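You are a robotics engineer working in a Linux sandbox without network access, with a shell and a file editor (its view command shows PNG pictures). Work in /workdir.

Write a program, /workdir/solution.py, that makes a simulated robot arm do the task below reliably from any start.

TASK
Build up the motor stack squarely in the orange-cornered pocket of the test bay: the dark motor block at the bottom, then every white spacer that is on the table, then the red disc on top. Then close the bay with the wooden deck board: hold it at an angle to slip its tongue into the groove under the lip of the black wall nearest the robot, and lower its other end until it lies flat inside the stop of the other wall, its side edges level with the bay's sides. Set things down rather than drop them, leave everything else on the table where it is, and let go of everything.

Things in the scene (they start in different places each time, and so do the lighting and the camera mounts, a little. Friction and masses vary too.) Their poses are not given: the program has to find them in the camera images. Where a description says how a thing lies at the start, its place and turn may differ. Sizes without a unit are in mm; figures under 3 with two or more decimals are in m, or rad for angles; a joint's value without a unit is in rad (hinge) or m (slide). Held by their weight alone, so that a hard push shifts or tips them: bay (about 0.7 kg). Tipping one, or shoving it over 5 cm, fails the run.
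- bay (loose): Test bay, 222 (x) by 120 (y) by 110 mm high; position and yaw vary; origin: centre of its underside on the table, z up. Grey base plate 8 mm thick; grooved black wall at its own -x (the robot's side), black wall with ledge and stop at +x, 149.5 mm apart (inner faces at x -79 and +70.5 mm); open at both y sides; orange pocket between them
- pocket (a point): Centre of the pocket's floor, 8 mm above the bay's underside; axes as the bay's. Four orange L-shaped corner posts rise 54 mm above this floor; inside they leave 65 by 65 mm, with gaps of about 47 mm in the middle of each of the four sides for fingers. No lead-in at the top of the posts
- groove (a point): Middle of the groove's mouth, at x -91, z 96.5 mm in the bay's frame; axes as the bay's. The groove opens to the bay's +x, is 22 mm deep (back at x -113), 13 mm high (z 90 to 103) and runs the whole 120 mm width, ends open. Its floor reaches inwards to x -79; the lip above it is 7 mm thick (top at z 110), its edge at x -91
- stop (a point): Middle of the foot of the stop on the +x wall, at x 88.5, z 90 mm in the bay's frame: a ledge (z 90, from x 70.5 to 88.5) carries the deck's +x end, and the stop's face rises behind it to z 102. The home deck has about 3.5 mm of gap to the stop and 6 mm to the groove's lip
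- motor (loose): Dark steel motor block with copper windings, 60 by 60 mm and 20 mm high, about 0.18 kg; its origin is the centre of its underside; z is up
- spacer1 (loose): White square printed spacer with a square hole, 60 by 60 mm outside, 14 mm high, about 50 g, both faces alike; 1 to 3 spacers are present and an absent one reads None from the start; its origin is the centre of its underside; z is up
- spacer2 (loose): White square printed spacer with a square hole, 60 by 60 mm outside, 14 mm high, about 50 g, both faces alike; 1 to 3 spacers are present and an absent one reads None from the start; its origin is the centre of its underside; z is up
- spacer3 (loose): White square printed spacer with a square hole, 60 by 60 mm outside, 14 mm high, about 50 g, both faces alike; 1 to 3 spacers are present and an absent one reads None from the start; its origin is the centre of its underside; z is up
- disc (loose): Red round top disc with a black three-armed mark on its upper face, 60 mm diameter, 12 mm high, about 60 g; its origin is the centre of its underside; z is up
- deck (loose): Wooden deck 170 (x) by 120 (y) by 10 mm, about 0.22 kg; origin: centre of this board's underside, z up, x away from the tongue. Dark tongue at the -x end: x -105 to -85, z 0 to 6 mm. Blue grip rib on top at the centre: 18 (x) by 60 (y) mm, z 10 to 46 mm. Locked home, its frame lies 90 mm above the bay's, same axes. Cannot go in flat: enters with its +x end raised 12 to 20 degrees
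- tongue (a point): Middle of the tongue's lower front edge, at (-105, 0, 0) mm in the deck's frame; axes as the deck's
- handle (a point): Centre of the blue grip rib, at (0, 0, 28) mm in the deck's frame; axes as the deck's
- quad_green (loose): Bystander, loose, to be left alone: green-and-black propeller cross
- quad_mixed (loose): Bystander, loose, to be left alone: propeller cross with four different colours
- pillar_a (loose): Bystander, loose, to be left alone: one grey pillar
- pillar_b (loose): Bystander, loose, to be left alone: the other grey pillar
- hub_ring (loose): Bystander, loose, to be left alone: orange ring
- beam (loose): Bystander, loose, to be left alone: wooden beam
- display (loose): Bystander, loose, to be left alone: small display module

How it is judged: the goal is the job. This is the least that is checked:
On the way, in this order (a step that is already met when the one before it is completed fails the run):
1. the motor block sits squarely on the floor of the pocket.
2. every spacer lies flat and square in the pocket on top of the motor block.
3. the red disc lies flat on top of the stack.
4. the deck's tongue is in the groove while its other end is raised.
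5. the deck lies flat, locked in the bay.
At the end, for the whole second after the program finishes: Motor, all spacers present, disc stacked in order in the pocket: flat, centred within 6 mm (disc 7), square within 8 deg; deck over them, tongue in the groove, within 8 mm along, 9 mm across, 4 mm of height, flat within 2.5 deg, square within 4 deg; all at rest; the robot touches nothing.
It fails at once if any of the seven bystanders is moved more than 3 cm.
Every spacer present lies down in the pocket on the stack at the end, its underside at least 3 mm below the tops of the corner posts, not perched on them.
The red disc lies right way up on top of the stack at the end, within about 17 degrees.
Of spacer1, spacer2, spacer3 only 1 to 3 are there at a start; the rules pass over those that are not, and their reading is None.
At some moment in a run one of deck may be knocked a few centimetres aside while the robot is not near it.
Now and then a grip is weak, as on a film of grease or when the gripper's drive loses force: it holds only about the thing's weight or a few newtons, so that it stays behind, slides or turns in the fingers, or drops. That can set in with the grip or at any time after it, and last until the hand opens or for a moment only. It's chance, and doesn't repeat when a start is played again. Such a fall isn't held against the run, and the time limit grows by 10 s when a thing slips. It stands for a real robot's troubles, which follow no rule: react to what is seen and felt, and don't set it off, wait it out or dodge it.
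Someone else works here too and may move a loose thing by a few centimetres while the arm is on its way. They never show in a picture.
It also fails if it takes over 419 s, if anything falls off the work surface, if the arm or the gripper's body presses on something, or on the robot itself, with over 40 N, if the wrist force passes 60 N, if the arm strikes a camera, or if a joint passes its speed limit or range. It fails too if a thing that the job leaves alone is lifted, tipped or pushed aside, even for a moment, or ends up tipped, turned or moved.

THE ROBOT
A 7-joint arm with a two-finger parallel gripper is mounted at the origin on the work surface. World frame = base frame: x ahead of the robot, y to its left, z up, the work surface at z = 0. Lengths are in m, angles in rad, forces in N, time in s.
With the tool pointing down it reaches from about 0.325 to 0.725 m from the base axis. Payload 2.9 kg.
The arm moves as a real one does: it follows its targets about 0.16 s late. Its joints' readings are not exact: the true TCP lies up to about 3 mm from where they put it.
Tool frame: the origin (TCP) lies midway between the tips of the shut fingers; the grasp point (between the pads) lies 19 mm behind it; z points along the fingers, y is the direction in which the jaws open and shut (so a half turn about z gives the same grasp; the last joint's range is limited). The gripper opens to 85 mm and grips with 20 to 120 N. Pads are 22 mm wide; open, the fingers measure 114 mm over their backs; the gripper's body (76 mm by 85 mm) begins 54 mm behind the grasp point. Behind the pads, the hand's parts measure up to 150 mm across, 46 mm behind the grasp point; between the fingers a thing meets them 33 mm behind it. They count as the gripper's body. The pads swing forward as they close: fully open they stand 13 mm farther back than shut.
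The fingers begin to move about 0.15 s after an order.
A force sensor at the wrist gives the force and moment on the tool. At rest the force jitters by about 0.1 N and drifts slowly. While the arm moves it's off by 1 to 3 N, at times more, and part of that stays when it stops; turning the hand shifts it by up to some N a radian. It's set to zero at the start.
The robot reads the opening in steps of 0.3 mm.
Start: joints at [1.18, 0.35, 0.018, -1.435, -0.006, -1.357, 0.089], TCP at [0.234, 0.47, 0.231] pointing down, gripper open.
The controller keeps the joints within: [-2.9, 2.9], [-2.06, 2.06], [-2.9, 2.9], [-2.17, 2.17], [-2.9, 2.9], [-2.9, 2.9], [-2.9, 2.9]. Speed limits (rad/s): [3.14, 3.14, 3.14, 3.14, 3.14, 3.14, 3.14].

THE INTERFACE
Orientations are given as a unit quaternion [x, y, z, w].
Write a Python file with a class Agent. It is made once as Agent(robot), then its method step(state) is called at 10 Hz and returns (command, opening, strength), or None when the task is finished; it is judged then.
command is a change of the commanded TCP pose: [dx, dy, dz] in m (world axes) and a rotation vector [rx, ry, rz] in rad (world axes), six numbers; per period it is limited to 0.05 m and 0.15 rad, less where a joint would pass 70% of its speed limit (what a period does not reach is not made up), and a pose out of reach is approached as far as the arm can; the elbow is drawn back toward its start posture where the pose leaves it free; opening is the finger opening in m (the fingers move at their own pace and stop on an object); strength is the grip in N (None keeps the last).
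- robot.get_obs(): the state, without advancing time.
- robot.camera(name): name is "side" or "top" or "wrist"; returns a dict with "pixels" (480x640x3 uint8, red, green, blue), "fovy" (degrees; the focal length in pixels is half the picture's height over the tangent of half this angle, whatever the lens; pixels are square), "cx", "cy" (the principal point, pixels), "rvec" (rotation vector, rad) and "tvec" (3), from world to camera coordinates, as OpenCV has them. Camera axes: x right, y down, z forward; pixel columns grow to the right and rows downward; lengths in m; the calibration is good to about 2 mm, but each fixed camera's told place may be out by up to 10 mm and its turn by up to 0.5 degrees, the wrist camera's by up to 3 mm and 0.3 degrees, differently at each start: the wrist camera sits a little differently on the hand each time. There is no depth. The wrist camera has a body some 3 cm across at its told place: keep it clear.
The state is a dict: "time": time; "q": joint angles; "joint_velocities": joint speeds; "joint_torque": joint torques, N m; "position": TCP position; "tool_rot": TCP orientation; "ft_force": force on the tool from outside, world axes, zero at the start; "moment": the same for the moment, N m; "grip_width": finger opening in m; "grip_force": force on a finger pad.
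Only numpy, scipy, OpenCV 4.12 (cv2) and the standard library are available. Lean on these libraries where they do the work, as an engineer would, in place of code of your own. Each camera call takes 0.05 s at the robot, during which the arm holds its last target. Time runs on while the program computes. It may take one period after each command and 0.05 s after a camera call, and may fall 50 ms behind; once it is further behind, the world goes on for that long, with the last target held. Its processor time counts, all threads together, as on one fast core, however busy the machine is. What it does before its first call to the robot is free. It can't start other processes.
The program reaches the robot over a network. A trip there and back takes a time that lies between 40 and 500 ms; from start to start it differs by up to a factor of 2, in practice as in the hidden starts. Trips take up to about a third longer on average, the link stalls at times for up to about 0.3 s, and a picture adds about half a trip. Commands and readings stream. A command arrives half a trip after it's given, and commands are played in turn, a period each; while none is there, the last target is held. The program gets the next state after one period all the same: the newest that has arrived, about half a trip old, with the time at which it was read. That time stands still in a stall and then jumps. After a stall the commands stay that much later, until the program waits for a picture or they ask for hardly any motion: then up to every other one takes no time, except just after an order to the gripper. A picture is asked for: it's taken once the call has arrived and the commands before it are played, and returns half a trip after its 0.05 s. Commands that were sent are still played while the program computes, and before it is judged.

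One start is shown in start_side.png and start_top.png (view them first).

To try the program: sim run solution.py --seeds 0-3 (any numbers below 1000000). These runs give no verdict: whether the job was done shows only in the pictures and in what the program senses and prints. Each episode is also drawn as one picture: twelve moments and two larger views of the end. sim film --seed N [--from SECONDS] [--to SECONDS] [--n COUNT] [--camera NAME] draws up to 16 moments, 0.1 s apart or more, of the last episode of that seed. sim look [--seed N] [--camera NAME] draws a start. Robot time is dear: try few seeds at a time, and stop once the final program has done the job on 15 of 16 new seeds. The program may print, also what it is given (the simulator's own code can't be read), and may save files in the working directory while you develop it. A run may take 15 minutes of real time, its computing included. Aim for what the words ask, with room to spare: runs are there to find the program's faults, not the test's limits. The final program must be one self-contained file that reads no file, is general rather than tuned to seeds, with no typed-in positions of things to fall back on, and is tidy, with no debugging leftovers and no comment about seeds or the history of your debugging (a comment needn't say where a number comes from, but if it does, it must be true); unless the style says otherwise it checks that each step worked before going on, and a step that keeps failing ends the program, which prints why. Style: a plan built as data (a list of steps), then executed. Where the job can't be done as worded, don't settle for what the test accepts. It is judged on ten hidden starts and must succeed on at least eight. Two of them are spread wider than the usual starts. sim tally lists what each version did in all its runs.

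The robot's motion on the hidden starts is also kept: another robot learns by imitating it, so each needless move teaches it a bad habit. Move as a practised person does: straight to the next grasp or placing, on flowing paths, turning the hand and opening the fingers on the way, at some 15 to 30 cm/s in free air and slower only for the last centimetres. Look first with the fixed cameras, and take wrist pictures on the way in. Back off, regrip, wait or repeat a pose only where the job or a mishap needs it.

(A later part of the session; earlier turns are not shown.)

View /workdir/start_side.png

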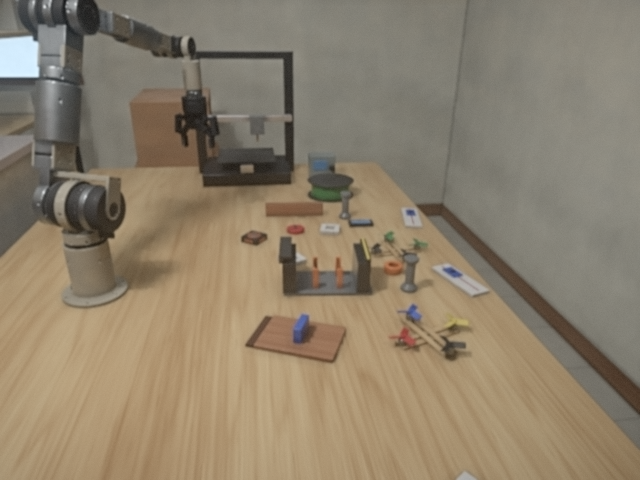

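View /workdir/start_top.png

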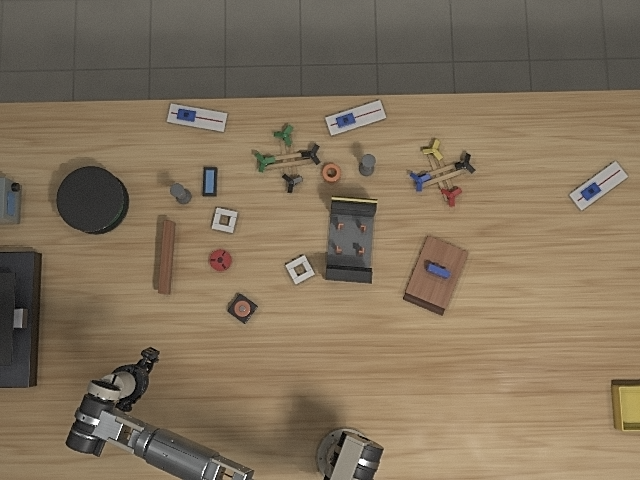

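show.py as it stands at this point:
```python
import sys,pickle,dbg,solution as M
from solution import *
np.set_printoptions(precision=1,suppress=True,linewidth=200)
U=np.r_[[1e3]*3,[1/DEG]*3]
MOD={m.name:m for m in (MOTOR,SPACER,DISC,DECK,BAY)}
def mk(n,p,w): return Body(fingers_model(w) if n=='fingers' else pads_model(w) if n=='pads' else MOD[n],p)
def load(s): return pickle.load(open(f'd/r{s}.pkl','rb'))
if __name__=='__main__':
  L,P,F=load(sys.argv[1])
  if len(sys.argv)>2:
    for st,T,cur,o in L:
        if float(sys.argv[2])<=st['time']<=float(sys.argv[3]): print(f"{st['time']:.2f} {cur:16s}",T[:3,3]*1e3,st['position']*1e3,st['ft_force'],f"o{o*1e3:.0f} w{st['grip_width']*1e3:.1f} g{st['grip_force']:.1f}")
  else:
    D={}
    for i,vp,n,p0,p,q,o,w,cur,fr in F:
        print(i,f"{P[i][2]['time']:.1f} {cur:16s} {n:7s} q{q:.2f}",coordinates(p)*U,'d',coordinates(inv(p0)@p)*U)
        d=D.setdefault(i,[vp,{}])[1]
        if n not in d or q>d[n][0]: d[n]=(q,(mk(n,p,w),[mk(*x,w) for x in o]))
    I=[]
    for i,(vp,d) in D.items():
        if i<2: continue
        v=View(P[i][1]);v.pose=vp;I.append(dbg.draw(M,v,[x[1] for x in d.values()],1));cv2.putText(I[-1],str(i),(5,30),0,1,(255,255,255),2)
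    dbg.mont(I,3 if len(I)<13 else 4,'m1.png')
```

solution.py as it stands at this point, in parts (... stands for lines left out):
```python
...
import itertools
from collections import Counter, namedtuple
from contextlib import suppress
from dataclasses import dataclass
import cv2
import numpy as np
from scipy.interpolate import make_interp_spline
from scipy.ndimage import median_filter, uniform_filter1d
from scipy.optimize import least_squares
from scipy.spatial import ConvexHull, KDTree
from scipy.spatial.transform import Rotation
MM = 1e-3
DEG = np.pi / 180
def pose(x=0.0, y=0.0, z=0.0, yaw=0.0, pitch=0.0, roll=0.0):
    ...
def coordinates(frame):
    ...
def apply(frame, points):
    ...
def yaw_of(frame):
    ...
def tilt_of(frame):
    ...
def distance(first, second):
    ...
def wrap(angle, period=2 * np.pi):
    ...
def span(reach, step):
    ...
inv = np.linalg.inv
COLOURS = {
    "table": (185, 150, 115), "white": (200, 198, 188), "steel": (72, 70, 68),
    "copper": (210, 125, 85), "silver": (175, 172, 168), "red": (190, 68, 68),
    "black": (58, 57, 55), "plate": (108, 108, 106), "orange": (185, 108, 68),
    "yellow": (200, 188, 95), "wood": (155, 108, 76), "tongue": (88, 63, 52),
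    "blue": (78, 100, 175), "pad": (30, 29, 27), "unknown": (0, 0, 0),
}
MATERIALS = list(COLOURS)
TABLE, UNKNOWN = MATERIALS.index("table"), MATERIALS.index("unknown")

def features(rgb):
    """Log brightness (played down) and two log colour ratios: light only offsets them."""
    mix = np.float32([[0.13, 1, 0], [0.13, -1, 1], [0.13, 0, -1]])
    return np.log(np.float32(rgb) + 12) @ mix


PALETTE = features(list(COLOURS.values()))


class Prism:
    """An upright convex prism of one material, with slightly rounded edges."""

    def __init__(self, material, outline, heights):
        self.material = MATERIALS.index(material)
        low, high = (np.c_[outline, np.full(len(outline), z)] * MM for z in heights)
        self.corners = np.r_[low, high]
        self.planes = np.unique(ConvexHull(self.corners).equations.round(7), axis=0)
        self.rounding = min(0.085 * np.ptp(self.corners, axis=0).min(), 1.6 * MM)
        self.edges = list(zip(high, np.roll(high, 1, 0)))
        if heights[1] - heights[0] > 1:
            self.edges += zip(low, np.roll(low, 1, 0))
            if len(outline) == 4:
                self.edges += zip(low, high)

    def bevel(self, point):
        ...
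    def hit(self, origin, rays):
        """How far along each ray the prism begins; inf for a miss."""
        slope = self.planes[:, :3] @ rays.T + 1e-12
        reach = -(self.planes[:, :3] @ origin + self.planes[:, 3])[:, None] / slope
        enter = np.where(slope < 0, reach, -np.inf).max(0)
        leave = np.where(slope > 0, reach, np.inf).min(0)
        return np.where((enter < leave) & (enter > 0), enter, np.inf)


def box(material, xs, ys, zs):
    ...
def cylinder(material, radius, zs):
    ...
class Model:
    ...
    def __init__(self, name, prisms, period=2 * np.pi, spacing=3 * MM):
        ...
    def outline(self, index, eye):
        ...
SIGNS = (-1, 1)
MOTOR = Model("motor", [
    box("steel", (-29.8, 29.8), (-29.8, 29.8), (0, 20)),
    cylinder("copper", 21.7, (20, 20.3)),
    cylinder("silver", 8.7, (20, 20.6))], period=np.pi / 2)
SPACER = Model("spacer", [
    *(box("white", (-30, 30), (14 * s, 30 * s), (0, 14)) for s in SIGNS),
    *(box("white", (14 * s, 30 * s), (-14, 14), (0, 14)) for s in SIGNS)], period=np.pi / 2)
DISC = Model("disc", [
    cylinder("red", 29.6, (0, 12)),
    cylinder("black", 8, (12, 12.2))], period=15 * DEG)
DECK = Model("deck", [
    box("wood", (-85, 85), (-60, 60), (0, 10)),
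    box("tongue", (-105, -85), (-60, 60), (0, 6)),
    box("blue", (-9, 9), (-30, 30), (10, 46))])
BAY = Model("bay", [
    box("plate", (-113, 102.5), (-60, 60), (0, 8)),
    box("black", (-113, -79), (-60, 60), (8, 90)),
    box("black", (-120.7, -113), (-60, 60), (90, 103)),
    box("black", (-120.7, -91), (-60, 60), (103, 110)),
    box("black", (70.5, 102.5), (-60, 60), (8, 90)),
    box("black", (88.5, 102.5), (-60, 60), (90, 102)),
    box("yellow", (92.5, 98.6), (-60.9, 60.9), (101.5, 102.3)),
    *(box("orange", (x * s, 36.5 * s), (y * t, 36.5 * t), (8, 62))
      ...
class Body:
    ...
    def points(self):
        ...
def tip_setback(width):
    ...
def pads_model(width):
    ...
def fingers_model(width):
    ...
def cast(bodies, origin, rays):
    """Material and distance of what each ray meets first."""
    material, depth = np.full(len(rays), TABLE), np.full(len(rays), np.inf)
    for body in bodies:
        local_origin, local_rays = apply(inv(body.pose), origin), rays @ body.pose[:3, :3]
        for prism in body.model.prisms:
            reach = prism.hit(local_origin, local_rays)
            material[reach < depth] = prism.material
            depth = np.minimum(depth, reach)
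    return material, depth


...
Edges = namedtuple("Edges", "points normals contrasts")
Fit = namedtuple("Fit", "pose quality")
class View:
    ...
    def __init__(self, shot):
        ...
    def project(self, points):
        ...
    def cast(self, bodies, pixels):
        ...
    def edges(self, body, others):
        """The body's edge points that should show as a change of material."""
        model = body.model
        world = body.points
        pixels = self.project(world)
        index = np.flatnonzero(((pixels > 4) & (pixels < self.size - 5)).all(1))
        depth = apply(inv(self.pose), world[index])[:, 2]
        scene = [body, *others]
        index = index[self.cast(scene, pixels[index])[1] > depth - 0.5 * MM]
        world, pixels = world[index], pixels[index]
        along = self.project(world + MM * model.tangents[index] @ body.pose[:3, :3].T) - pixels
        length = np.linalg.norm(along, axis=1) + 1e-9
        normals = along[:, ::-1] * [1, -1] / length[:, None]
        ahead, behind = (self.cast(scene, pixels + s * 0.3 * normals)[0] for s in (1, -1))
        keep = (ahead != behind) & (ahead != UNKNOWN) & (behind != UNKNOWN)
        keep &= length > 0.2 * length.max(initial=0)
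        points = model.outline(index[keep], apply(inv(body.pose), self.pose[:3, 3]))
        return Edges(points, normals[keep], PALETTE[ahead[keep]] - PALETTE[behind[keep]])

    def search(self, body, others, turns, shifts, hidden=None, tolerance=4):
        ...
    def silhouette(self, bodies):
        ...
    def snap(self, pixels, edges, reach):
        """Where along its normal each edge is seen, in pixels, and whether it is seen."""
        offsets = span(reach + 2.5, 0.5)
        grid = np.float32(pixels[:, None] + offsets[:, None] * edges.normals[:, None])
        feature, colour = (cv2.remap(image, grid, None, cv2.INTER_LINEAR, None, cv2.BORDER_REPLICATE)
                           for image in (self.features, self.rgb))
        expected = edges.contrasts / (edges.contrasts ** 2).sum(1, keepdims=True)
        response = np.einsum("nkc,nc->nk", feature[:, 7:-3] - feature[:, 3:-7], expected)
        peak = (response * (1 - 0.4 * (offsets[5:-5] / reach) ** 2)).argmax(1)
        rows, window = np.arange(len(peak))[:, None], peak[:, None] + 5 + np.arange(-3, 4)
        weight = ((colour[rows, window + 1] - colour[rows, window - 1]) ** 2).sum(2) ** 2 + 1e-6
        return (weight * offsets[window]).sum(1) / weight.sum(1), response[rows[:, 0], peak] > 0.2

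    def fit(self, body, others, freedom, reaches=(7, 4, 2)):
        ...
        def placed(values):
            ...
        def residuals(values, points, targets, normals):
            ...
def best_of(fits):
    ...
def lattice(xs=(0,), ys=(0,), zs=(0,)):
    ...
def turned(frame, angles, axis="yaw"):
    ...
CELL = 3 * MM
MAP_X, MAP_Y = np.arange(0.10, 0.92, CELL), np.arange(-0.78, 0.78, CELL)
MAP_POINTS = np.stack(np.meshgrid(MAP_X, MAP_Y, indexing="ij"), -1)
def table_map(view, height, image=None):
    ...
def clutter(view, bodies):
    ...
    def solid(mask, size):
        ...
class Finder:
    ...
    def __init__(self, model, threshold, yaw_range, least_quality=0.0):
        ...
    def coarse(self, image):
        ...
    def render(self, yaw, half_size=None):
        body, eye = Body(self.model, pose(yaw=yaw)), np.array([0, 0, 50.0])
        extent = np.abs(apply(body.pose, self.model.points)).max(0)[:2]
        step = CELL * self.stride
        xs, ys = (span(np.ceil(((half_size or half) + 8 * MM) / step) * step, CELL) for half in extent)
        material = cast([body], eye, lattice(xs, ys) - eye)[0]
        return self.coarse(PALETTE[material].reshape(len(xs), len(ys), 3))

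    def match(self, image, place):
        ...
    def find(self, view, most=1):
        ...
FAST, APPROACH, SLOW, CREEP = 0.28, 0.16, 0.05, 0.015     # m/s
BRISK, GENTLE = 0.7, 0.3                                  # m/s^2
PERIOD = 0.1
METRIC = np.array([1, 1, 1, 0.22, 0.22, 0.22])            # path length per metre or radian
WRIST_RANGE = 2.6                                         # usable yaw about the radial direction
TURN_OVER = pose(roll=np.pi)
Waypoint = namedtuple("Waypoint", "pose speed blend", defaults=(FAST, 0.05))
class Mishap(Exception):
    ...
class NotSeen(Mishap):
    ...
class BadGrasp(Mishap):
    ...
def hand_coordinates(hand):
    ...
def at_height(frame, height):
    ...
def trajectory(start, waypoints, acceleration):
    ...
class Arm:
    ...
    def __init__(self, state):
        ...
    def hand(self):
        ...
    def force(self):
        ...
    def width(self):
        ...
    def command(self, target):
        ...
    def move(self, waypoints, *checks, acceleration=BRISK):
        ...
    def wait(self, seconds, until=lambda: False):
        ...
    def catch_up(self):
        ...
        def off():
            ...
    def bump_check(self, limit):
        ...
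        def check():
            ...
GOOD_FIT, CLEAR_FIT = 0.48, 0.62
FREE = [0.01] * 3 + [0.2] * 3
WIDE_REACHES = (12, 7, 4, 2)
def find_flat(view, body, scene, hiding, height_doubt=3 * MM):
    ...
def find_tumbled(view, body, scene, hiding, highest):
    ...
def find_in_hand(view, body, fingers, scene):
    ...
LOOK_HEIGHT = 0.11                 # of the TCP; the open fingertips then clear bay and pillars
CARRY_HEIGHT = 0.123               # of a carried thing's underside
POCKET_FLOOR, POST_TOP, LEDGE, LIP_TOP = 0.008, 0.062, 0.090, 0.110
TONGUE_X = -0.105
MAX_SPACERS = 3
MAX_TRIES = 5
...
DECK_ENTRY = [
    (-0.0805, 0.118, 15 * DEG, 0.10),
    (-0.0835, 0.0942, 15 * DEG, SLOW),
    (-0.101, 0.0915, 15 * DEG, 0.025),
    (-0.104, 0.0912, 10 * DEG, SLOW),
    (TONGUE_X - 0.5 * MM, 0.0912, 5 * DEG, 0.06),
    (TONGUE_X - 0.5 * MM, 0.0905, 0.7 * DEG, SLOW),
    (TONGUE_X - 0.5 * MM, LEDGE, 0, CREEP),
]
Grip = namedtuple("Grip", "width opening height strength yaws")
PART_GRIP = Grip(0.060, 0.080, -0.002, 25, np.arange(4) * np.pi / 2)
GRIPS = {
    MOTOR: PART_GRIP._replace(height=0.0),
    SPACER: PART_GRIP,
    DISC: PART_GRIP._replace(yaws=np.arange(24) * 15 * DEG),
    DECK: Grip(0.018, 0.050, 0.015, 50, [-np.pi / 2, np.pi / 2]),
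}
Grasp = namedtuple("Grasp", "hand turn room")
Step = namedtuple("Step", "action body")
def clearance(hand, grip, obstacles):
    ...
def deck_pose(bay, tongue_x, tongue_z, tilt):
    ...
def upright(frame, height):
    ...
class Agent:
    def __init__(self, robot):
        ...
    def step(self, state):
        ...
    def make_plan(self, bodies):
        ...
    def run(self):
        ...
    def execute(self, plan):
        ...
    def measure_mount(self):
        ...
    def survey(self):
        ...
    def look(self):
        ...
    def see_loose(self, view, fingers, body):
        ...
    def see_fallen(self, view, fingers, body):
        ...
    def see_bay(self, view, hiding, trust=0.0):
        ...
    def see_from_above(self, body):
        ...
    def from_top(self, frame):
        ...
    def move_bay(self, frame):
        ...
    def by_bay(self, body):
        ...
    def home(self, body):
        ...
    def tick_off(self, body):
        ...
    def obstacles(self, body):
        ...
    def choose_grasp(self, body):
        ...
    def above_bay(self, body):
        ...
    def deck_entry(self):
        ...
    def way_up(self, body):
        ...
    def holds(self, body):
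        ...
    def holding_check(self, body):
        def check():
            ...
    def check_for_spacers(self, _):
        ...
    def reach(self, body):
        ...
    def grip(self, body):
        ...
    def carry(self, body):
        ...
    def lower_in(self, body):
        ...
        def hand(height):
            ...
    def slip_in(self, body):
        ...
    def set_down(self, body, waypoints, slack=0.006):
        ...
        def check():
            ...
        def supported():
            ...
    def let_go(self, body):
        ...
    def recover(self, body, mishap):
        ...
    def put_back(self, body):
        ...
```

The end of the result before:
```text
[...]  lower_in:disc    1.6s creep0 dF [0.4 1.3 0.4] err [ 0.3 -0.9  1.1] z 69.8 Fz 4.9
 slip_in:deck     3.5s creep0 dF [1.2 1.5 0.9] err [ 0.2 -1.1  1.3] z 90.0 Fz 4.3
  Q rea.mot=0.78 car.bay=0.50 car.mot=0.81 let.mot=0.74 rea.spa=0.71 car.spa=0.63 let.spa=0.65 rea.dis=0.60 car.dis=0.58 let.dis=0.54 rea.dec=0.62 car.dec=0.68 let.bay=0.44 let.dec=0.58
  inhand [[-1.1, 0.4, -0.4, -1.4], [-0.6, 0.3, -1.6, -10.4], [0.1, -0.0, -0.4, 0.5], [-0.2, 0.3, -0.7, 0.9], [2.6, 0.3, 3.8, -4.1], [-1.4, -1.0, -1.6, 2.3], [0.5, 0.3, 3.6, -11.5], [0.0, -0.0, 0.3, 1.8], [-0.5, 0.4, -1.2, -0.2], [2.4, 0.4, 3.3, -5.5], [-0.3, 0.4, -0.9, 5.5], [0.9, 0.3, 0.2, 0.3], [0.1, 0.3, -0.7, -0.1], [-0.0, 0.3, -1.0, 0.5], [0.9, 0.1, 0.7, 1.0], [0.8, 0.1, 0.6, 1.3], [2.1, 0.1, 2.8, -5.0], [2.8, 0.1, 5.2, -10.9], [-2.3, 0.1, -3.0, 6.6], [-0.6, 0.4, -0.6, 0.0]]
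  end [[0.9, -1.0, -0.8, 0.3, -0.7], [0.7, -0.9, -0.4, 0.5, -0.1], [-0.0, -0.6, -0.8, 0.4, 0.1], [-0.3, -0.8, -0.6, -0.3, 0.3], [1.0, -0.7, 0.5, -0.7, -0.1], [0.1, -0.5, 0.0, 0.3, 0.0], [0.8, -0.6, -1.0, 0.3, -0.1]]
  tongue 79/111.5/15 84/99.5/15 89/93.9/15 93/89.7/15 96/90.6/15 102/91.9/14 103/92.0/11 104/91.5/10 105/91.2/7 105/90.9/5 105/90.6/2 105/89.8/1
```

```bash
cd /workdir; python3 show.py 1 | sed -n 1,26p; python3 show.py 2 35.8 40 | cut -c1-130; python3 show.py 9 | grep -E "carry.*(spacer|disc) +q"
```

View /workdir/m1.png

```text
0 0.3 survey           pads    q0.38 [232.8 472.3 232.6  63.5  -0.1   0.1] d [ 0.4  0.2 -2.4 -0.   0.   0. ]
2 4.5 reach:motor      motor   q0.86 [625.1 162.9  -2.    9.9   0.    0. ] d [-0.7 -1.2 -2.   0.2  0.   0. ]
2 4.5 reach:motor      motor   q0.86 [625.1 162.9  -2.    9.9   0.    0. ] d [-0.6 -1.2 -2.   5.2  0.   0. ]
3 9.2 carry:motor      bay     q0.83 [ 499.3 -103.3    0.1    9.7    0.     0. ] d [-0.1 -0.7  0.1 -0.7  0.   0. ]
3 9.2 carry:motor      bay     q0.82 [ 499.3 -103.3    0.1    9.7    0.     0. ] d [-3.3 -3.4  0.1  4.3  0.   0. ]
3 9.2 carry:motor      motor   q0.75 [502.5 -99.8 123.6  11.1   0.3  -0.2] d [1.1 0.3 0.  0.6 0.  0. ]
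3 9.2 carry:motor      motor   q0.95 [501.6 -99.8 122.3  10.6   0.4  -0.2] d [ 0.2  0.4 -1.3  0.2  0.1  0. ]
4 12.7 let_go:motor     motor   q0.82 [ 499.7 -103.7    7.     9.    -0.2    0. ] d [ 0.3 -0.4 -1.  -0.7 -0.2  0. ]
5 16.2 reach:spacer     spacer  q0.79 [433.2 410.8  -2.2  38.7   0.    0. ] d [ 1.4  0.1 -2.2 -1.   0.   0. ]
5 16.2 reach:spacer     spacer  q0.79 [433.2 410.8  -2.3  38.7   0.    0. ] d [ 1.4  0.2 -2.3  4.   0.   0. ]
6 21.8 carry:spacer     bay     q0.73 [ 499.4 -103.3   -0.4    9.7    0.     0. ] d [ 0.1 -0.  -0.4  0.1  0.   0. ]
6 21.8 carry:spacer     bay     q0.72 [ 499.4 -103.3   -0.4    9.7    0.     0. ] d [-3.1 -2.8 -0.4  5.1  0.   0. ]
6 21.8 carry:spacer     spacer  q0.61 [ 497.6 -100.3  124.9   10.2    0.    -0.1] d [1.1 0.4 0.  0.4 0.  0. ]
6 21.8 carry:spacer     spacer  q0.55 [ 497.  -100.4  123.9   10.     0.5   -0.1] d [ 0.5  0.4 -0.9  0.3  0.5  0. ]
6 21.8 carry:spacer     spacer  q0.53 [ 495.5 -100.7  125.3   10.3  -10.    -0.2] d [ 2.5  0.4  4.2  0.5 -4.  -0. ]
6 21.8 carry:spacer     spacer  q0.56 [ 497.  -100.4  124.    10.     0.5   -0.1] d [ 0.5  0.4  1.1  0.3  0.5 -0. ]
6 21.8 carry:spacer     spacer  q0.79 [ 477.5 -104.2  124.8   10.3  -47.1   -0.5] d [ 0.   0.  -0.2  0.3  0.9 -0. ]
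6 21.8 carry:spacer     spacer  q0.46 [ 491.2 -101.5  124.8   10.2   18.2    0. ] d [-1.   0.3 -4.6  0.5  0.2  0. ]
7 34.5 reach:spacer     spacer  q0.81 [434.6 413.5  -1.9  38.4   0.    0. ] d [ 0.2 -0.4 -1.9 -0.8  0.   0. ]
7 34.5 reach:spacer     spacer  q0.81 [434.6 413.5  -1.9  38.4   0.    0. ] d [ 0.2 -0.4 -1.9  4.2  0.   0. ]
8 40.2 carry:spacer     bay     q0.78 [ 499.4 -103.4    0.1    9.7    0.     0. ] d [-0.  -0.   0.1 -0.   0.   0. ]
8 40.2 carry:spacer     bay     q0.78 [ 499.4 -103.4    0.1    9.7    0.     0. ] d [-2.2  3.6  0.1 -5.   0.   0. ]
8 40.2 carry:spacer     spacer  q0.55 [499.4 -98.9 124.4  10.4  -0.   -0.2] d [1.1 0.3 0.  0.3 0.  0. ]
8 40.2 carry:spacer     spacer  q0.54 [498.6 -99.  123.4  10.3   0.5  -0.2] d [ 0.4  0.4 -1.   0.3  0.5 -0. ]
8 40.2 carry:spacer     spacer  q0.52 [497.1 -99.3 124.5  10.4  -9.8  -0.2] d [ 2.2  0.4  3.9  0.4 -3.7  0. ]
8 40.2 carry:spacer     spacer  q0.49 [ 492.7 -100.2  124.4   10.2   15.8   -0.1] d [-1.3  0.2 -4.6  0.2 -2.2  0. ]
35.85 reach:disc       [580.1 360.2  -1.2] [580.2 360.   39.7] [ 0.2 -0.3  0.3] o80 w79.9 g0.0
35.96 reach:disc       [580.1 360.2  -2. ] [580.2 359.7  25. ] [-0.4 -0.4 -0.8] o80 w79.9 g0.0
36.06 grip:disc        [580.1 360.2  -2. ] [580.1 359.4  14.2] [-0.8 -0.  -0.2] o0 w79.9 g0.0
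36.15 grip:disc        [580.1 360.2  -2. ] [580.2 359.4   7.4] [-0.4  0.3 -0.4] o0 w79.9 g0.0
36.26 grip:disc        [580.1 360.2  -2. ] [580.2 359.4   2.3] [-0.4  0.  -0.2] o0 w79.9 g0.0
36.32 grip:disc        [580.1 360.2  -2. ] [580.3 359.3   0.7] [-0.2  0.2  0.1] o0 w79.9 g0.0
36.46 grip:disc        [580.1 360.2  -2. ] [580.5 359.3  -1. ] [-0.4 -0.3  0. ] o0 w77.5 g0.0
36.55 grip:disc        [580.1 360.2  -2. ] [580.6 359.2  -1.3] [-0.3 -0.2  0.1] o0 w65.0 g0.0
36.66 carry:disc       [580.1 360.2  -0.9] [580.9 359.4  -1. ] [-0.2  0.1  4.5] o0 w58.5 g27.2
36.76 carry:disc       [580.1 360.2   3.5] [580.9 359.3  -1. ] [-0.5  0.2  2. ] o0 w58.5 g27.0
36.86 carry:disc       [580.1 360.2  13.3] [580.7 359.   -1.7] [-0.5 -0.1  0.3] o0 w59.4 g6.2
36.94 carry:disc       [580.1 360.2  29.7] [580.8 358.8  -1.9] [ 0.  -0.2  0.2] o0 w59.7 g1.8
37.06 carry:disc       [580.  360.1  51.8] [580.5 358.8  -1.9] [ 0.  -0.2  0.2] o0 w59.7 g1.8
37.15 carry:disc       [579.8 357.9  77.2] [580.2 358.9  -2. ] [ 0.8  0.2 -0.1] o0 w59.7 g1.7
37.22 carry:disc       [579.1 350.5 101.4] [578.4 357.9  -2. ] [ 0.2  0.1 -0.6] o0 w59.7 g1.7
37.35 carry:disc       [577.5 335.1 119.8] [576.9 356.6   8.2] [-0.2  1.1 -0.2] o0 w58.5 g0.0
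37.45 reach:disc       [577.5 336.  119.4] [579.1 357.1  27.1] [-0.7 -0.2 -0.6] o80 w43.4 g0.0
37.54 reach:disc       [577.2 339.6 117.8] [579.7 357.   46.8] [-0.6 -0.1  0. ] o80 w29.1 g0.0
37.59 reach:disc       [576.8 345.9 114.9] [579.4 356.8  58.3] [ 0.5 -0.7  0.2] o80 w21.1 g0.0
37.59 reach:disc       [576.3 352.1 112. ] [579.4 356.8  58.3] [ 0.5 -0.7  0.2] o80 w21.1 g0.0
37.85 reach:disc       [576.1 355.7 110.4] [578.2 340.4 111. ] [ 0.4 -0.4  1.7] o80 w0.0 g0.0
37.94 reach:disc       [576.  356.6 110. ] [579.7 334.9 116.5] [-0.5 -0.5  1. ] o80 w10.7 g0.0
38.04 reach:disc       [576.  356.6 109.4] [580.1 331.5 117.8] [-0.5 -1.7  0.9] o80 w25.8 g0.0
38.72 reach:disc       [576.1 356.6 107.1] [575.1 357.1 110.6] [-0.5 -0.1 -0.1] o80 w79.9 g0.0
38.83 reach:disc       [576.3 356.7 101.8] [576.4 355.1 110.4] [ 0.1  0.  -0.4] o80 w79.9 g0.0
38.92 reach:disc       [576.6 356.8  93. ] [577.1 354.1 110.4] [-0.1 -0.1  0.2] o80 w79.9 g0.0
39.01 reach:disc       [576.9 356.9  81.4] [577.3 353.6 110.2] [ 0.1 -0.1  0.2] o80 w79.9 g0.0
39.13 reach:disc       [577.2 357.   68. ] [577.1 354.9 109.1] [ 0.2 -0.   0.1] o80 w79.9 g0.0
39.22 reach:disc       [577.3 357.   53.7] [578.3 356.  107.4] [-0.4 -0.1  0.2] o80 w79.9 g0.0
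39.32 reach:disc       [577.4 357.   39.1] [579.8 355.9 102.3] [ 0.2 -0.6  0.5] o80 w79.9 g0.0
39.42 reach:disc       [577.4 357.   25.2] [578.9 355.9  91.4] [ 0.4 -0.   0.1] o80 w79.9 g0.0
39.53 reach:disc       [577.4 357.   13.8] [578.3 356.2  78.2] [-0.   0.7 -0.1] o80 w79.9 g0.0
39.60 reach:disc       [577.4 357.    5.8] [578.1 356.2  69.3] [-0.8 -0.3  0. ] o80 w79.9 g0.0
39.69 reach:disc       [577.4 357.    1. ] [577.9 356.4  56.4] [ 0.2 -0.1  0. ] o80 w79.9 g0.0
39.80 reach:disc       [577.4 357.   -1.3] [577.8 356.3  40.9] [-0.2  0.1  0.8] o80 w79.9 g0.0
39.88 reach:disc       [577.4 357.   -2. ] [577.7 356.3  30.8] [ 0.1 -0.2 -0.1] o80 w79.9 g0.0
6 21.3 carry:spacer     spacer  q0.38 [609.1 -78.3 123.9   5.1  -0.   -0. ] d [ 3.  -0.2  0.  -0.7  0.   0. ]
6 21.3 carry:spacer     spacer  q0.55 [605.5 -78.1 122.3   5.8 -10.4  -0. ] d [ -0.6   0.3  -1.6  -0.  -10.4   0. ]
6 21.3 carry:spacer     spacer  q0.79 [585.5 -80.5 119.6   5.7 -47.5   0. ] d [ 0.1 -0.  -0.4 -0.1  0.5 -0. ]
6 21.3 carry:spacer     spacer  q0.62 [606.  -78.  123.2   5.9 -11.1  -0. ] d [-0.2  0.3 -0.7  0.1  0.9 -0. ]
6 21.3 carry:spacer     spacer  q0.54 [605.3 -78.2 121.9   5.8 -10.1  -0. ] d [ 2.6  0.3  3.8 -0.  -4.1  0. ]
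6 21.3 carry:spacer     spacer  q0.55 [609.9 -79.  129.9   5.5 -15.8   0.1] d [-1.4 -1.  -1.6 -0.3  2.3  0. ]
8 39.1 carry:spacer     spacer  q0.60 [604.3 -74.3 123.9   5.8  -0.    0. ] d [ 0.7  0.3  0.  -0.   0.  -0. ]
8 39.1 carry:spacer     spacer  q0.53 [604.2 -74.3 127.5   5.8 -11.6   0. ] d [  0.5   0.3   3.6  -0.  -11.5  -0. ]
8 39.1 carry:spacer     spacer  q0.79 [581.1 -77.  120.1   5.8 -46.2  -0. ] d [ 0.  -0.   0.3  0.   1.8  0. ]
8 39.1 carry:spacer     spacer  q0.61 [604.9 -74.1 128.7   5.9 -12.2   0. ] d [-0.5  0.4 -1.2  0.  -0.2 -0. ]
8 39.1 carry:spacer     spacer  q0.53 [604.2 -74.2 127.5   5.9 -11.5   0. ] d [ 2.4  0.4  3.3  0.  -5.5 -0. ]
8 39.1 carry:spacer     spacer  q0.62 [605.1 -74.1 129.    5.8 -12.5   0. ] d [-0.3  0.4 -0.9  0.   5.5 -0. ]
10 57.0 carry:spacer     spacer  q0.63 [604.7 -72.1 123.9   6.1  -0.    0. ] d [ 0.7  0.3  0.  -0.   0.   0. ]
10 57.0 carry:spacer     spacer  q0.62 [604.9 -72.1 124.2   6.1   0.2   0. ] d [ 0.9  0.3  0.2 -0.   0.3  0. ]
13 68.2 carry:spacer     spacer  q0.62 [608.  -73.2 125.1   6.    0.1  -0.1] d [ 0.5  0.2  0.   0.1  0.  -0. ]
13 68.2 carry:spacer     spacer  q0.68 [607.5 -73.2 124.4   6.1  -0.   -0.1] d [ 0.1  0.3 -0.7  0.2 -0.1 -0. ]
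16 77.5 carry:spacer     spacer  q0.67 [610.3 -80.2 123.1   5.6   0.4  -0.3] d [0.7 0.3 0.  0.4 0.  0. ]
16 77.5 carry:spacer     spacer  q0.73 [609.7 -80.4 122.1   5.2   0.9  -0.3] d [-0.   0.3 -1.   0.1  0.5  0. ]
19 88.0 carry:disc       disc    q0.46 [605.3 -73.  123.9   5.9  -0.    0.1] d [0.5 0.1 0.  0.1 0.  0. ]
19 88.0 carry:disc       disc    q0.56 [605.6 -73.  124.6   5.7   0.9   0.1] d [ 0.9  0.1  0.7 -0.1  1.   0. ]
19 88.0 carry:disc       disc    q0.57 [605.6 -73.  124.5   5.8   1.3   0.1] d [0.8 0.1 0.6 0.  1.3 0. ]
19 88.0 carry:disc       disc    q0.57 [605.6 -73.  124.5   5.7   1.    0. ] d [ 2.1  0.1  2.8 -0.1 -5.   0. ]
19 88.0 carry:disc       disc    q0.58 [605.5 -73.  124.4   5.7   1.1   0. ] d [  2.8   0.1   5.2  -0.1 -10.9  -0. ]
19 88.0 carry:disc       disc    q0.58 [605.8 -73.  124.7   5.7   0.6   0.1] d [-2.3  0.1 -3.  -0.1  6.6 -0. ]
```

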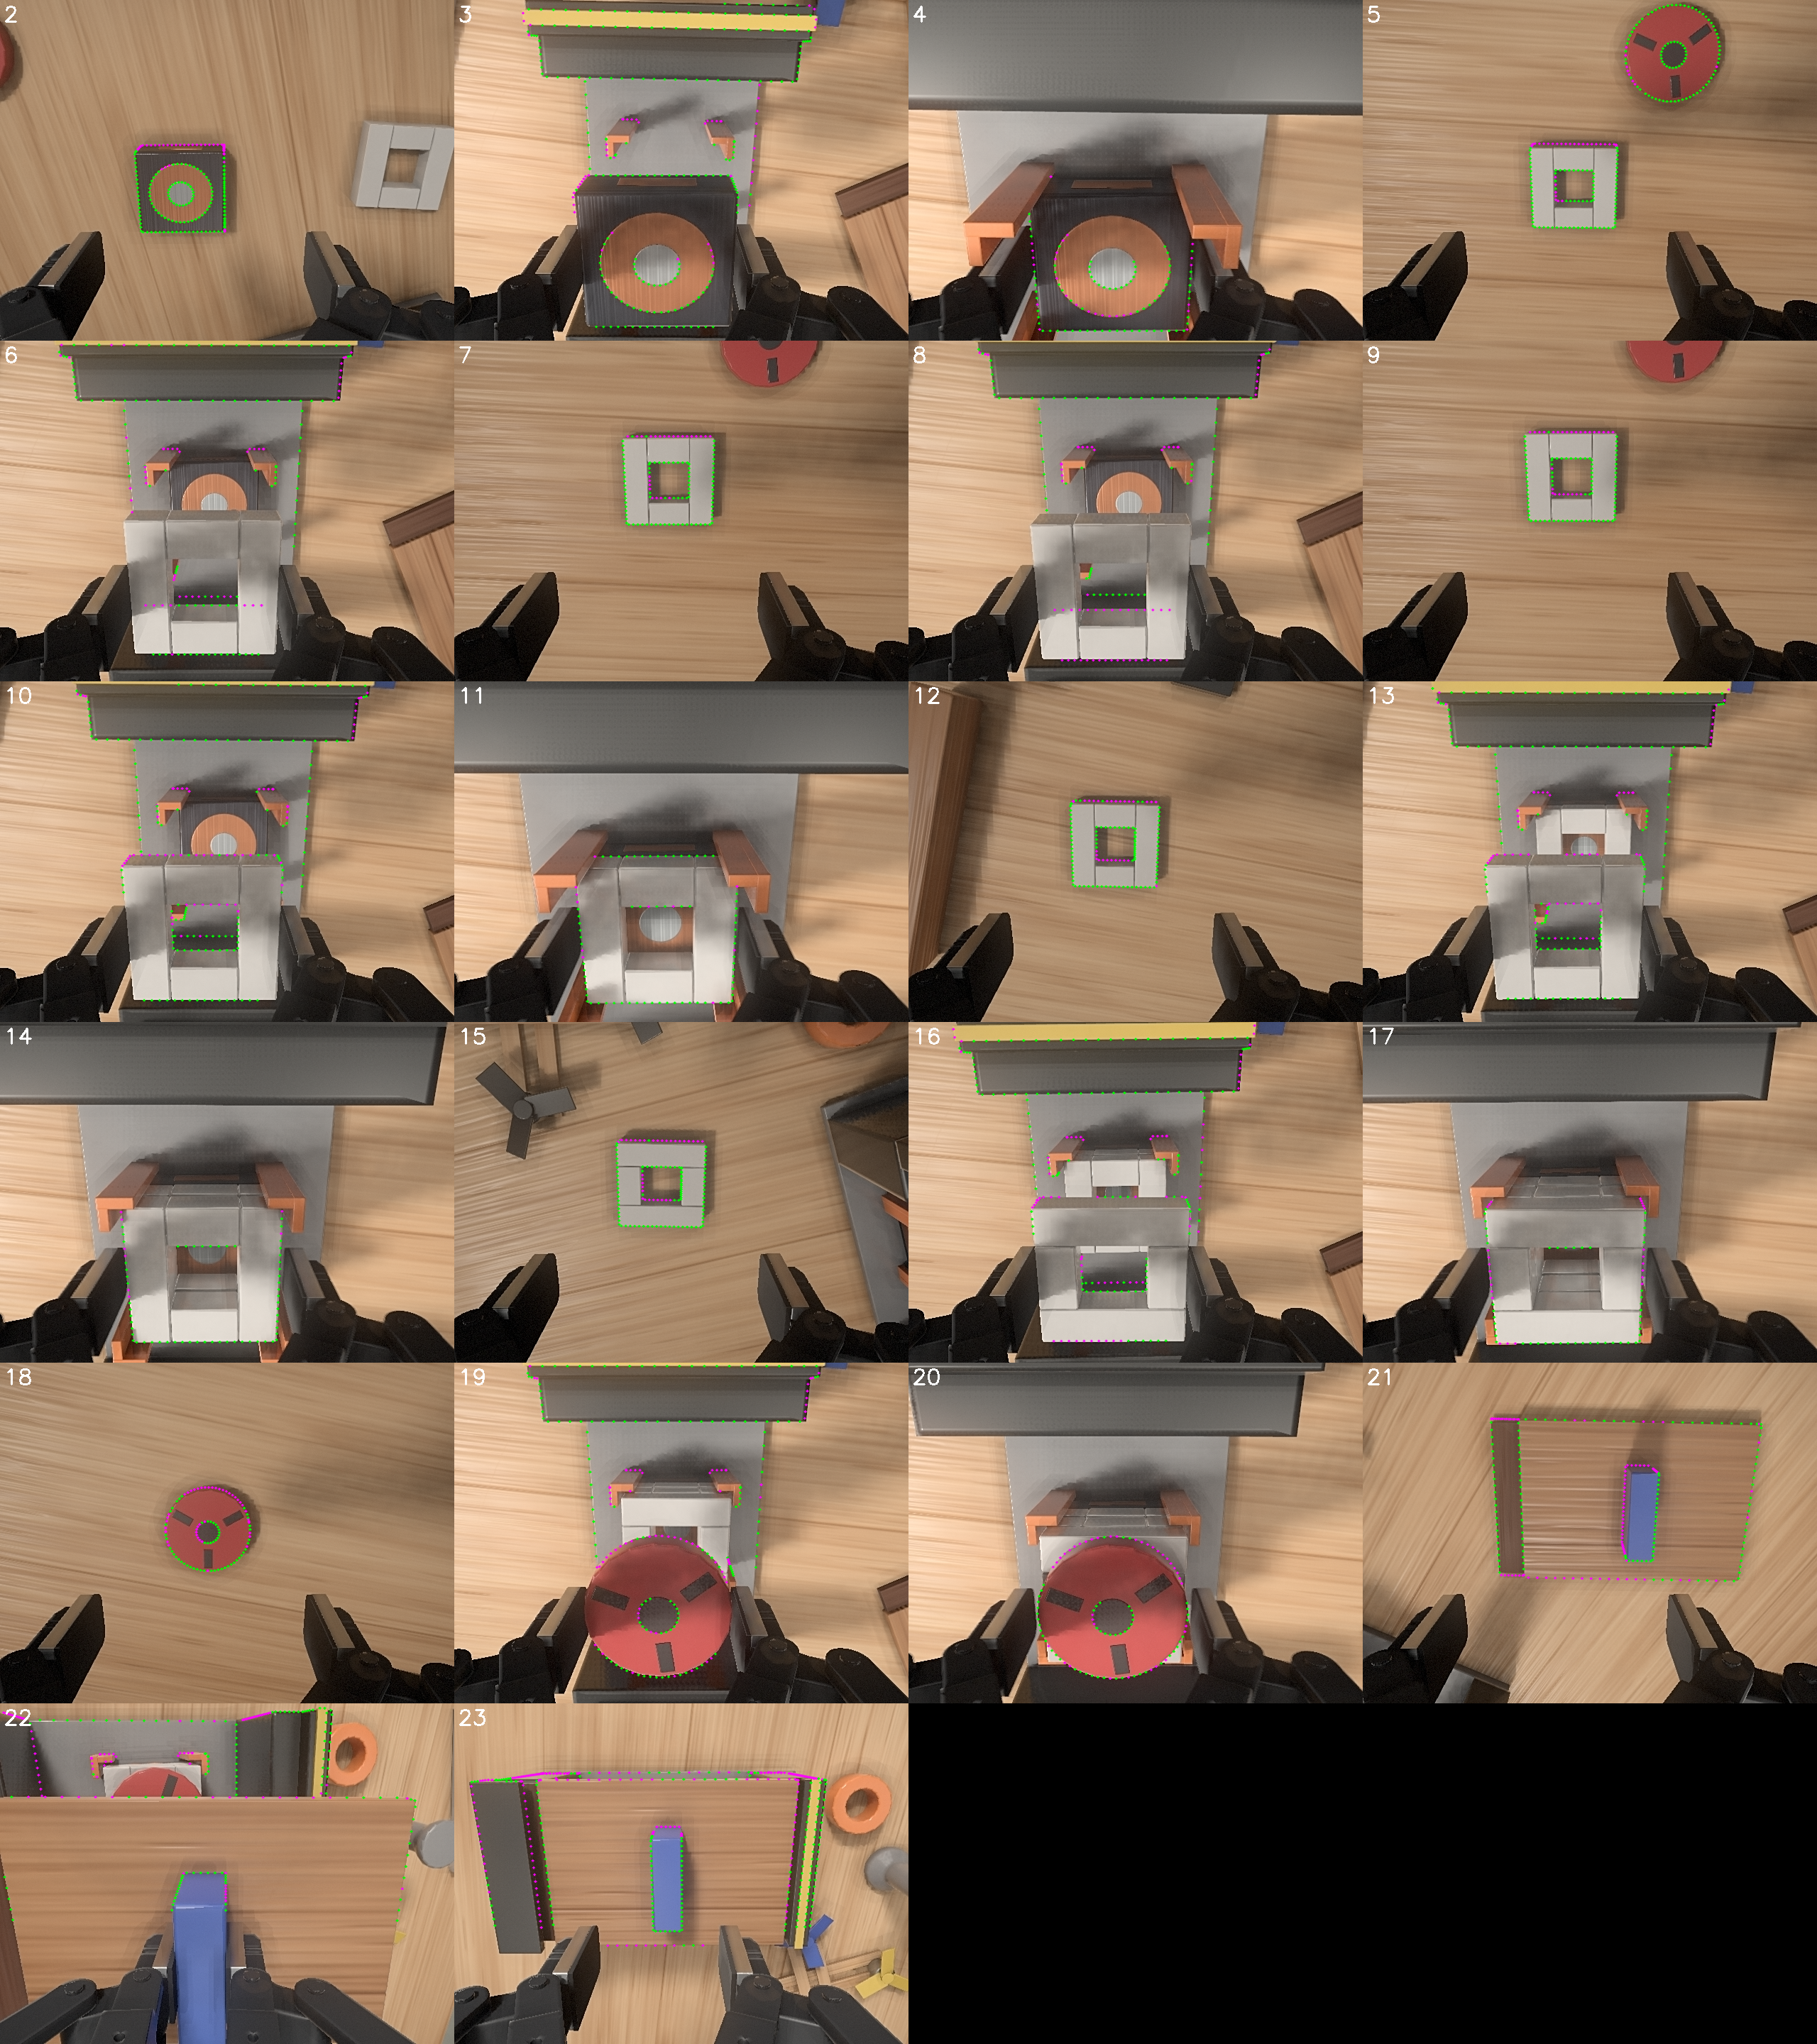

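```bash
cd /workdir; for s in 0 1 2 5 9; do cp d/r$s.pkl d/r${s}a.pkl; done
cat > ev.py <<'E'
from show import *
import collections
cv2.setNumThreads(1)
rng=np.random.default_rng(0);POS=collections.defaultdict(list);NEG=collections.defaultdict(list);N=collections.defaultdict(list);D=collections.defaultdict(list)
for s in sys.argv[1:]:
    L,P,F=load(s);done=set()
    for i,vp,n,p0,p,q,o,w,cur,fr in F:
        if (i,n) in done or not(n=='bay' or cur.endswith(n)):continue
        done.add((i,n));v=View(P[i][1]);v.pose=vp;O=[mk(*x,w) for x in o];k=cur[:3]+'.'+n+('D' if n=='bay' and 'deck' in cur else '')
        inh=cur[:3]=='car' and n!='bay'
        if inh: fr=[.005]*3+[.02]+([0,.2] if n=='deck' else[.2,0]);p=p0
        f=v.fit(mk(n,p,w),O,fr,WIDE_REACHES if inh else (7,4,2));POS[k].append(f.quality);N[k].append(len(v.edges(mk(n,f.pose,w),O).points));D[k].append(coordinates(inv(p if inh else at_height(p,p0[2,3]))@f.pose)*U)
        for _ in range(4):
            d=rng.normal(size=2)*rng.choice([[1,.1],[.1,1],[1,1]]);d*=rng.uniform(.006,.025)/np.linalg.norm(d)
            g=v.fit(mk(n,f.pose@pose(*d),w),O,fr)
            if distance(g.pose,f.pose)>.005:NEG[k].append(g.quality)
for k in sorted(POS): print(f'{k:12s} n{len(POS[k]):3d} pts{min(N[k]):4d} pos {min(POS[k]):.2f} {np.median(POS[k]):.2f} neg {np.median(NEG[k]):.2f} {max(NEG[k]):.2f}',np.mean(D[k],0),np.abs(D[k]).max(0))
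E
export OMP_NUM_THREADS=1; python3 ev.py 0a 1a 2a 5a 9a
python3 - <<'E'
s=open('vis.py').read()
for a,b in [
('PALETTE = features(list(COLOURS.values()))','''# A surface is a material facing up or, SIDE further on, the same material on a darker side face.
SIDE = len(MATERIALS)
PALETTE = features([np.multiply(colour, light) for light in (1, 0.62) for colour in COLOURS.values()])'''),
('''"""How far along each ray the prism begins; inf for a miss."""''','''"""The surface by which each ray enters the prism, and how far along (inf for a miss)."""'''),
('''        enter = np.where(slope < 0, reach, -np.inf).max(0)
        leave = np.where(slope > 0, reach, np.inf).min(0)
        return np.where(''','''        entries = np.where(slope < 0, reach, -np.inf)
        enter, leave = entries.max(0), np.where(slope > 0, reach, np.inf).min(0)
        return self.surfaces[entries.argmax(0)], np.where('''),
('''        if heights[1] - heights[0] > 1:
''','''        self.surfaces = np.full(len(self.planes), MATERIALS.index(material))
        if heights[1] - heights[0] > 1:
            self.surfaces[np.abs(self.planes[:, 2]) < 0.5] += SIDE
'''),('        self.material = MATERIALS.index(material)\n',''),
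('''"""Material and distance of what each ray meets first."""
    material, depth''','''"""Surface and distance of what each ray meets first."""
    surface, depth'''),
('''            reach = prism.hit(local_origin, local_rays)
            material[reach < depth] = prism.material
''','''            met, reach = prism.hit(local_origin, local_rays)
            surface = np.where(reach < depth, met, surface)
'''),('return material, depth','return surface, depth'),
('(ahead != UNKNOWN) & (behind != UNKNOWN)','(ahead % SIDE != UNKNOWN) & (behind % SIDE != UNKNOWN)'),
('material = cast([body]','surface = cast([body]'),('PALETTE[material]','PALETTE[surface]'),
('''        ahead, behind = (self.cast(scene, pixels + s * 0.3 * normals)[0] for s in (1, -1))
        keep = (ahead != behind) &''','''        ahead, just_ahead, just_behind, behind = (
            self.cast(scene, pixels + offset * normals)[0] for offset in (2, 0.3, -0.3, -2))
        keep = (just_ahead != just_behind) & (ahead != behind)
        keep &='''),
]:
    assert a in s,a; s=s.replace(a,b)
open('vis.py','w').write(s)
E
cat vis.py ctl.py > solution.py; echo; python3 ev.py 0a 1a 2a 5a 9a
cp vis.py vis_b.py
python3 - <<'E'
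s=open('vis.py').read()
a='''        response = np.einsum("nkc,nc->nk", feature[:, 7:-3] - feature[:, 3:-7], expected)
'''
b='''        change = feature[:, 7:-3] - feature[:, 3:-7]
        # Shadows can reverse a contrast, so any sharp change counts, though for less.
        response = np.maximum(np.einsum("nkc,nc->nk", change, expected),
                              0.3 * np.tanh(np.linalg.norm(change * [2, 1, 1], axis=2) / 0.11))
'''
assert a in s
open('vis.py','w').write(s.replace(a,b))
E
cat vis.py ctl.py > solution.py; echo; python3 ev.py 0a 1a 2a 5a 9a
```

```text
car.bay      n 26 pts  93 pos 0.69 0.78 neg 0.18 0.45 [ 0.   0.  -0.2 -0.   0.   0. ] [0.  0.1 1.9 0.  0.  0. ]
car.bayD     n  4 pts 125 pos 0.48 0.67 neg 0.21 0.31 [ 0. -0.  0.  0.  0.  0.] [0.1 0.1 0.  0.1 0.  0. ]
car.deck     n  4 pts  75 pos 0.59 0.76 neg 0.21 0.34 [-0.3 -0.5 -1.3 -0.1 -0.   0.2] [1.1 1.1 2.4 0.2 0.  0.5]
car.disc     n  4 pts  72 pos 0.56 0.80 neg 0.04 0.21 [ 1.4  0.2 -0.2  0.   0.6 -0. ] [2.1 0.8 0.7 0.3 1.  0. ]
car.motor    n  5 pts 107 pos 0.81 0.95 neg 0.12 0.42 [ 0.1  0.4 -0.7  0.  -0.5  0. ] [1.1 0.9 1.3 0.2 1.4 0. ]
car.spacer   n 17 pts  66 pos 0.53 0.65 neg 0.20 0.41 [ 0.4  0.4 -0.6  0.1 -0.9  0. ] [ 1.3  1.   3.6  0.3 11.5  0. ]
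let.bayD     n  4 pts 229 pos 0.44 0.52 neg 0.16 0.57 [-0. -0.  0. -0.  0.  0.] [0.  0.1 0.  0.  0.  0. ]
let.deck     n  4 pts 149 pos 0.58 0.79 neg 0.19 0.55 [ 0.   0.  -1.1  0.  -0.   0.1] [0.  0.  1.5 0.  0.  0.1]
let.disc     n  4 pts  67 pos 0.57 0.75 neg 0.04 0.11 [-0.   0.  -0.1 -0.3  0.1  0.1] [0.1 0.  0.6 0.6 0.2 0.2]
let.motor    n  5 pts 105 pos 0.76 0.80 neg 0.14 0.32 [ 0.   0.  -0.7 -0.1 -0.2  0.1] [0.3 0.1 0.9 0.2 0.3 0.2]
let.spacer   n 10 pts  67 pos 0.65 0.86 neg 0.27 0.62 [-0.   0.  -0.7  0.   0.  -0.1] [0.1 0.  0.9 0.1 0.1 0.2]
rea.deck     n  5 pts 186 pos 0.04 0.51 neg 0.10 0.68 [ 0.  -0.6 -0.6  0.   0.   0. ] [0.  3.  1.4 0.  0.  0. ]
rea.disc     n  5 pts  96 pos 0.62 0.88 neg 0.03 0.09 [-0.2  0.  -2.7 -0.5  0.   0. ] [0.5 0.2 4.2 1.8 0.  0. ]
rea.motor    n  5 pts 155 pos 0.10 0.85 neg 0.09 0.34 [-0.  -0.  -1.7 -0.   0.   0. ] [0.1 0.1 3.2 0.3 0.  0. ]
rea.spacer   n 17 pts 114 pos 0.65 0.79 neg 0.29 0.47 [ 0.3  0.  -1.9 -0.   0.   0. ] [4.2 0.1 2.5 0.  0.  0. ]

car.bay      n 26 pts 159 pos 0.55 0.67 neg 0.15 0.46 [ 0.1  0.  -0.5  0.   0.   0. ] [0.6 0.3 1.6 0.2 0.  0. ]
car.bayD     n  4 pts 172 pos 0.50 0.69 neg 0.22 0.43 [-0.2 -0.   0.   0.   0.   0. ] [0.2 0.2 0.  0.1 0.  0. ]
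car.deck     n  4 pts 104 pos 0.46 0.60 neg 0.19 0.41 [-0.3 -0.5 -1.4 -0.1  0.   0.1] [1.1 1.1 2.5 0.2 0.  0.8]
car.disc     n  4 pts  95 pos 0.53 0.73 neg 0.05 0.09 [ 1.4  0.3 -0.3  0.1  0.8 -0. ] [2.  0.8 0.9 0.4 1.1 0. ]
car.motor    n  5 pts 126 pos 0.76 0.91 neg 0.15 0.44 [ 0.1  0.4 -0.6  0.1 -0.5 -0. ] [0.8 0.9 1.4 0.3 2.4 0. ]
car.spacer   n 17 pts 123 pos 0.65 0.71 neg 0.26 0.46 [ 0.4  0.5 -1.1  0.2  0.6 -0. ] [1.2 1.1 3.3 0.6 1.  0. ]
let.bayD     n  4 pts 320 pos 0.49 0.56 neg 0.18 0.52 [0.  0.6 0.  0.  0.  0. ] [0.1 2.2 0.  0.2 0.  0. ]
let.deck     n  4 pts 182 pos 0.42 0.75 neg 0.25 0.52 [-0.   0.  -1.2  0.   0.1  0.1] [0.1 0.1 1.4 0.1 0.1 0.2]
let.disc     n  4 pts  95 pos 0.52 0.72 neg 0.06 0.16 [ 0.1  0.   0.  -0.2  0.2  0.1] [0.2 0.  0.6 0.3 0.4 0.1]
let.motor    n  5 pts 122 pos 0.74 0.76 neg 0.16 0.37 [-0.   0.1 -0.7 -0.  -0.8  0.1] [0.3 0.1 1.1 0.4 1.5 0.2]
let.spacer   n 10 pts 106 pos 0.67 0.82 neg 0.29 0.56 [ 0.2  0.1 -0.5  0.2  0.1 -0.2] [0.8 0.2 1.  0.3 0.4 0.5]
rea.deck     n  5 pts 192 pos 0.08 0.49 neg 0.14 0.67 [ 0.  -0.3  0.4 -0.5  0.   0. ] [0.1 3.1 4.9 2.8 0.  0. ]
rea.disc     n  5 pts 123 pos 0.66 0.88 neg 0.03 0.09 [ 0.2 -0.1 -1.7 -0.6  0.   0. ] [1.1 0.1 2.5 2.1 0.  0. ]
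rea.motor    n  5 pts 175 pos 0.13 0.76 neg 0.07 0.19 [-0.2 -0.5 -2.9  0.2  0.   0. ] [0.4 2.4 4.8 0.9 0.  0. ]
rea.spacer   n 17 pts 155 pos 0.42 0.76 neg 0.26 0.44 [ 0.4 -0.  -1.5  0.1  0.   0. ] [3.6 0.1 2.1 0.3 0.  0. ]

car.bay      n 26 pts 160 pos 0.64 0.76 neg 0.24 0.57 [ 0.1  0.  -0.6  0.   0.   0. ] [0.6 0.2 1.6 0.1 0.  0. ]
car.bayD     n  4 pts 172 pos 0.77 0.87 neg 0.31 0.44 [-0.1 -0.   0.   0.1  0.   0. ] [0.2 0.6 0.  0.4 0.  0. ]
car.deck     n  4 pts 104 pos 0.73 0.77 neg 0.26 0.58 [-0.3 -0.4 -1.4 -0.   0.   0.1] [1.1 1.1 2.6 0.2 0.  0.7]
car.disc     n  4 pts  95 pos 0.90 0.95 neg 0.14 0.23 [ 1.4  0.3 -0.3 -0.1  0.7 -0. ] [2.1 0.8 0.9 0.5 1.2 0. ]
car.motor    n  5 pts 127 pos 0.81 0.89 neg 0.21 0.52 [ 0.1  0.4 -0.6  0.  -0.6  0. ] [1.  0.9 1.2 0.2 2.  0. ]
car.spacer   n 17 pts 124 pos 0.73 0.80 neg 0.33 0.58 [ 0.4  0.5 -1.1  0.2  0.6 -0. ] [1.2 1.1 3.7 0.5 1.  0. ]
let.bayD     n  4 pts 322 pos 0.64 0.69 neg 0.23 0.72 [0.  0.4 0.  0.  0.  0. ] [0.1 1.9 0.  0.3 0.  0. ]
let.deck     n  4 pts 183 pos 0.89 0.93 neg 0.48 0.67 [-0.   0.2 -1.1 -0.   0.   0.2] [0.1 0.4 1.5 0.1 0.1 0.6]
let.disc     n  4 pts  96 pos 0.92 0.94 neg 0.20 0.30 [0.1 0.  0.  0.  0.3 0.1] [0.3 0.1 0.5 0.3 0.4 0.2]
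let.motor    n  5 pts 122 pos 0.80 0.83 neg 0.26 0.47 [-0.   0.1 -0.7 -0.  -0.9  0.1] [0.2 0.2 1.1 0.5 1.4 0.2]
let.spacer   n 10 pts 106 pos 0.68 0.84 neg 0.37 0.62 [ 0.   0.  -0.7  0.1  0.2 -0.2] [0.3 0.2 1.1 0.3 0.5 0.5]
rea.deck     n  5 pts 192 pos 0.09 0.51 neg 0.26 0.67 [ 0.2 -0.5 -0.6 -0.   0.   0. ] [2.  1.2 1.3 0.2 0.  0. ]
rea.disc     n  5 pts 123 pos 0.96 0.97 neg 0.15 0.34 [ 0.1  0.  -2.1  0.1  0.   0. ] [1.  0.1 3.4 1.4 0.  0. ]
rea.motor    n  5 pts 175 pos 0.22 0.87 neg 0.24 0.42 [-0.2 -0.2 -2.2 -0.1  0.   0. ] [0.3 1.2 3.2 0.8 0.  0. ]
rea.spacer   n 17 pts 155 pos 0.81 0.94 neg 0.40 0.58 [ 0.5  0.  -1.5  0.1  0.   0. ] [5.4 0.  2.1 0.2 0.  0. ]
```

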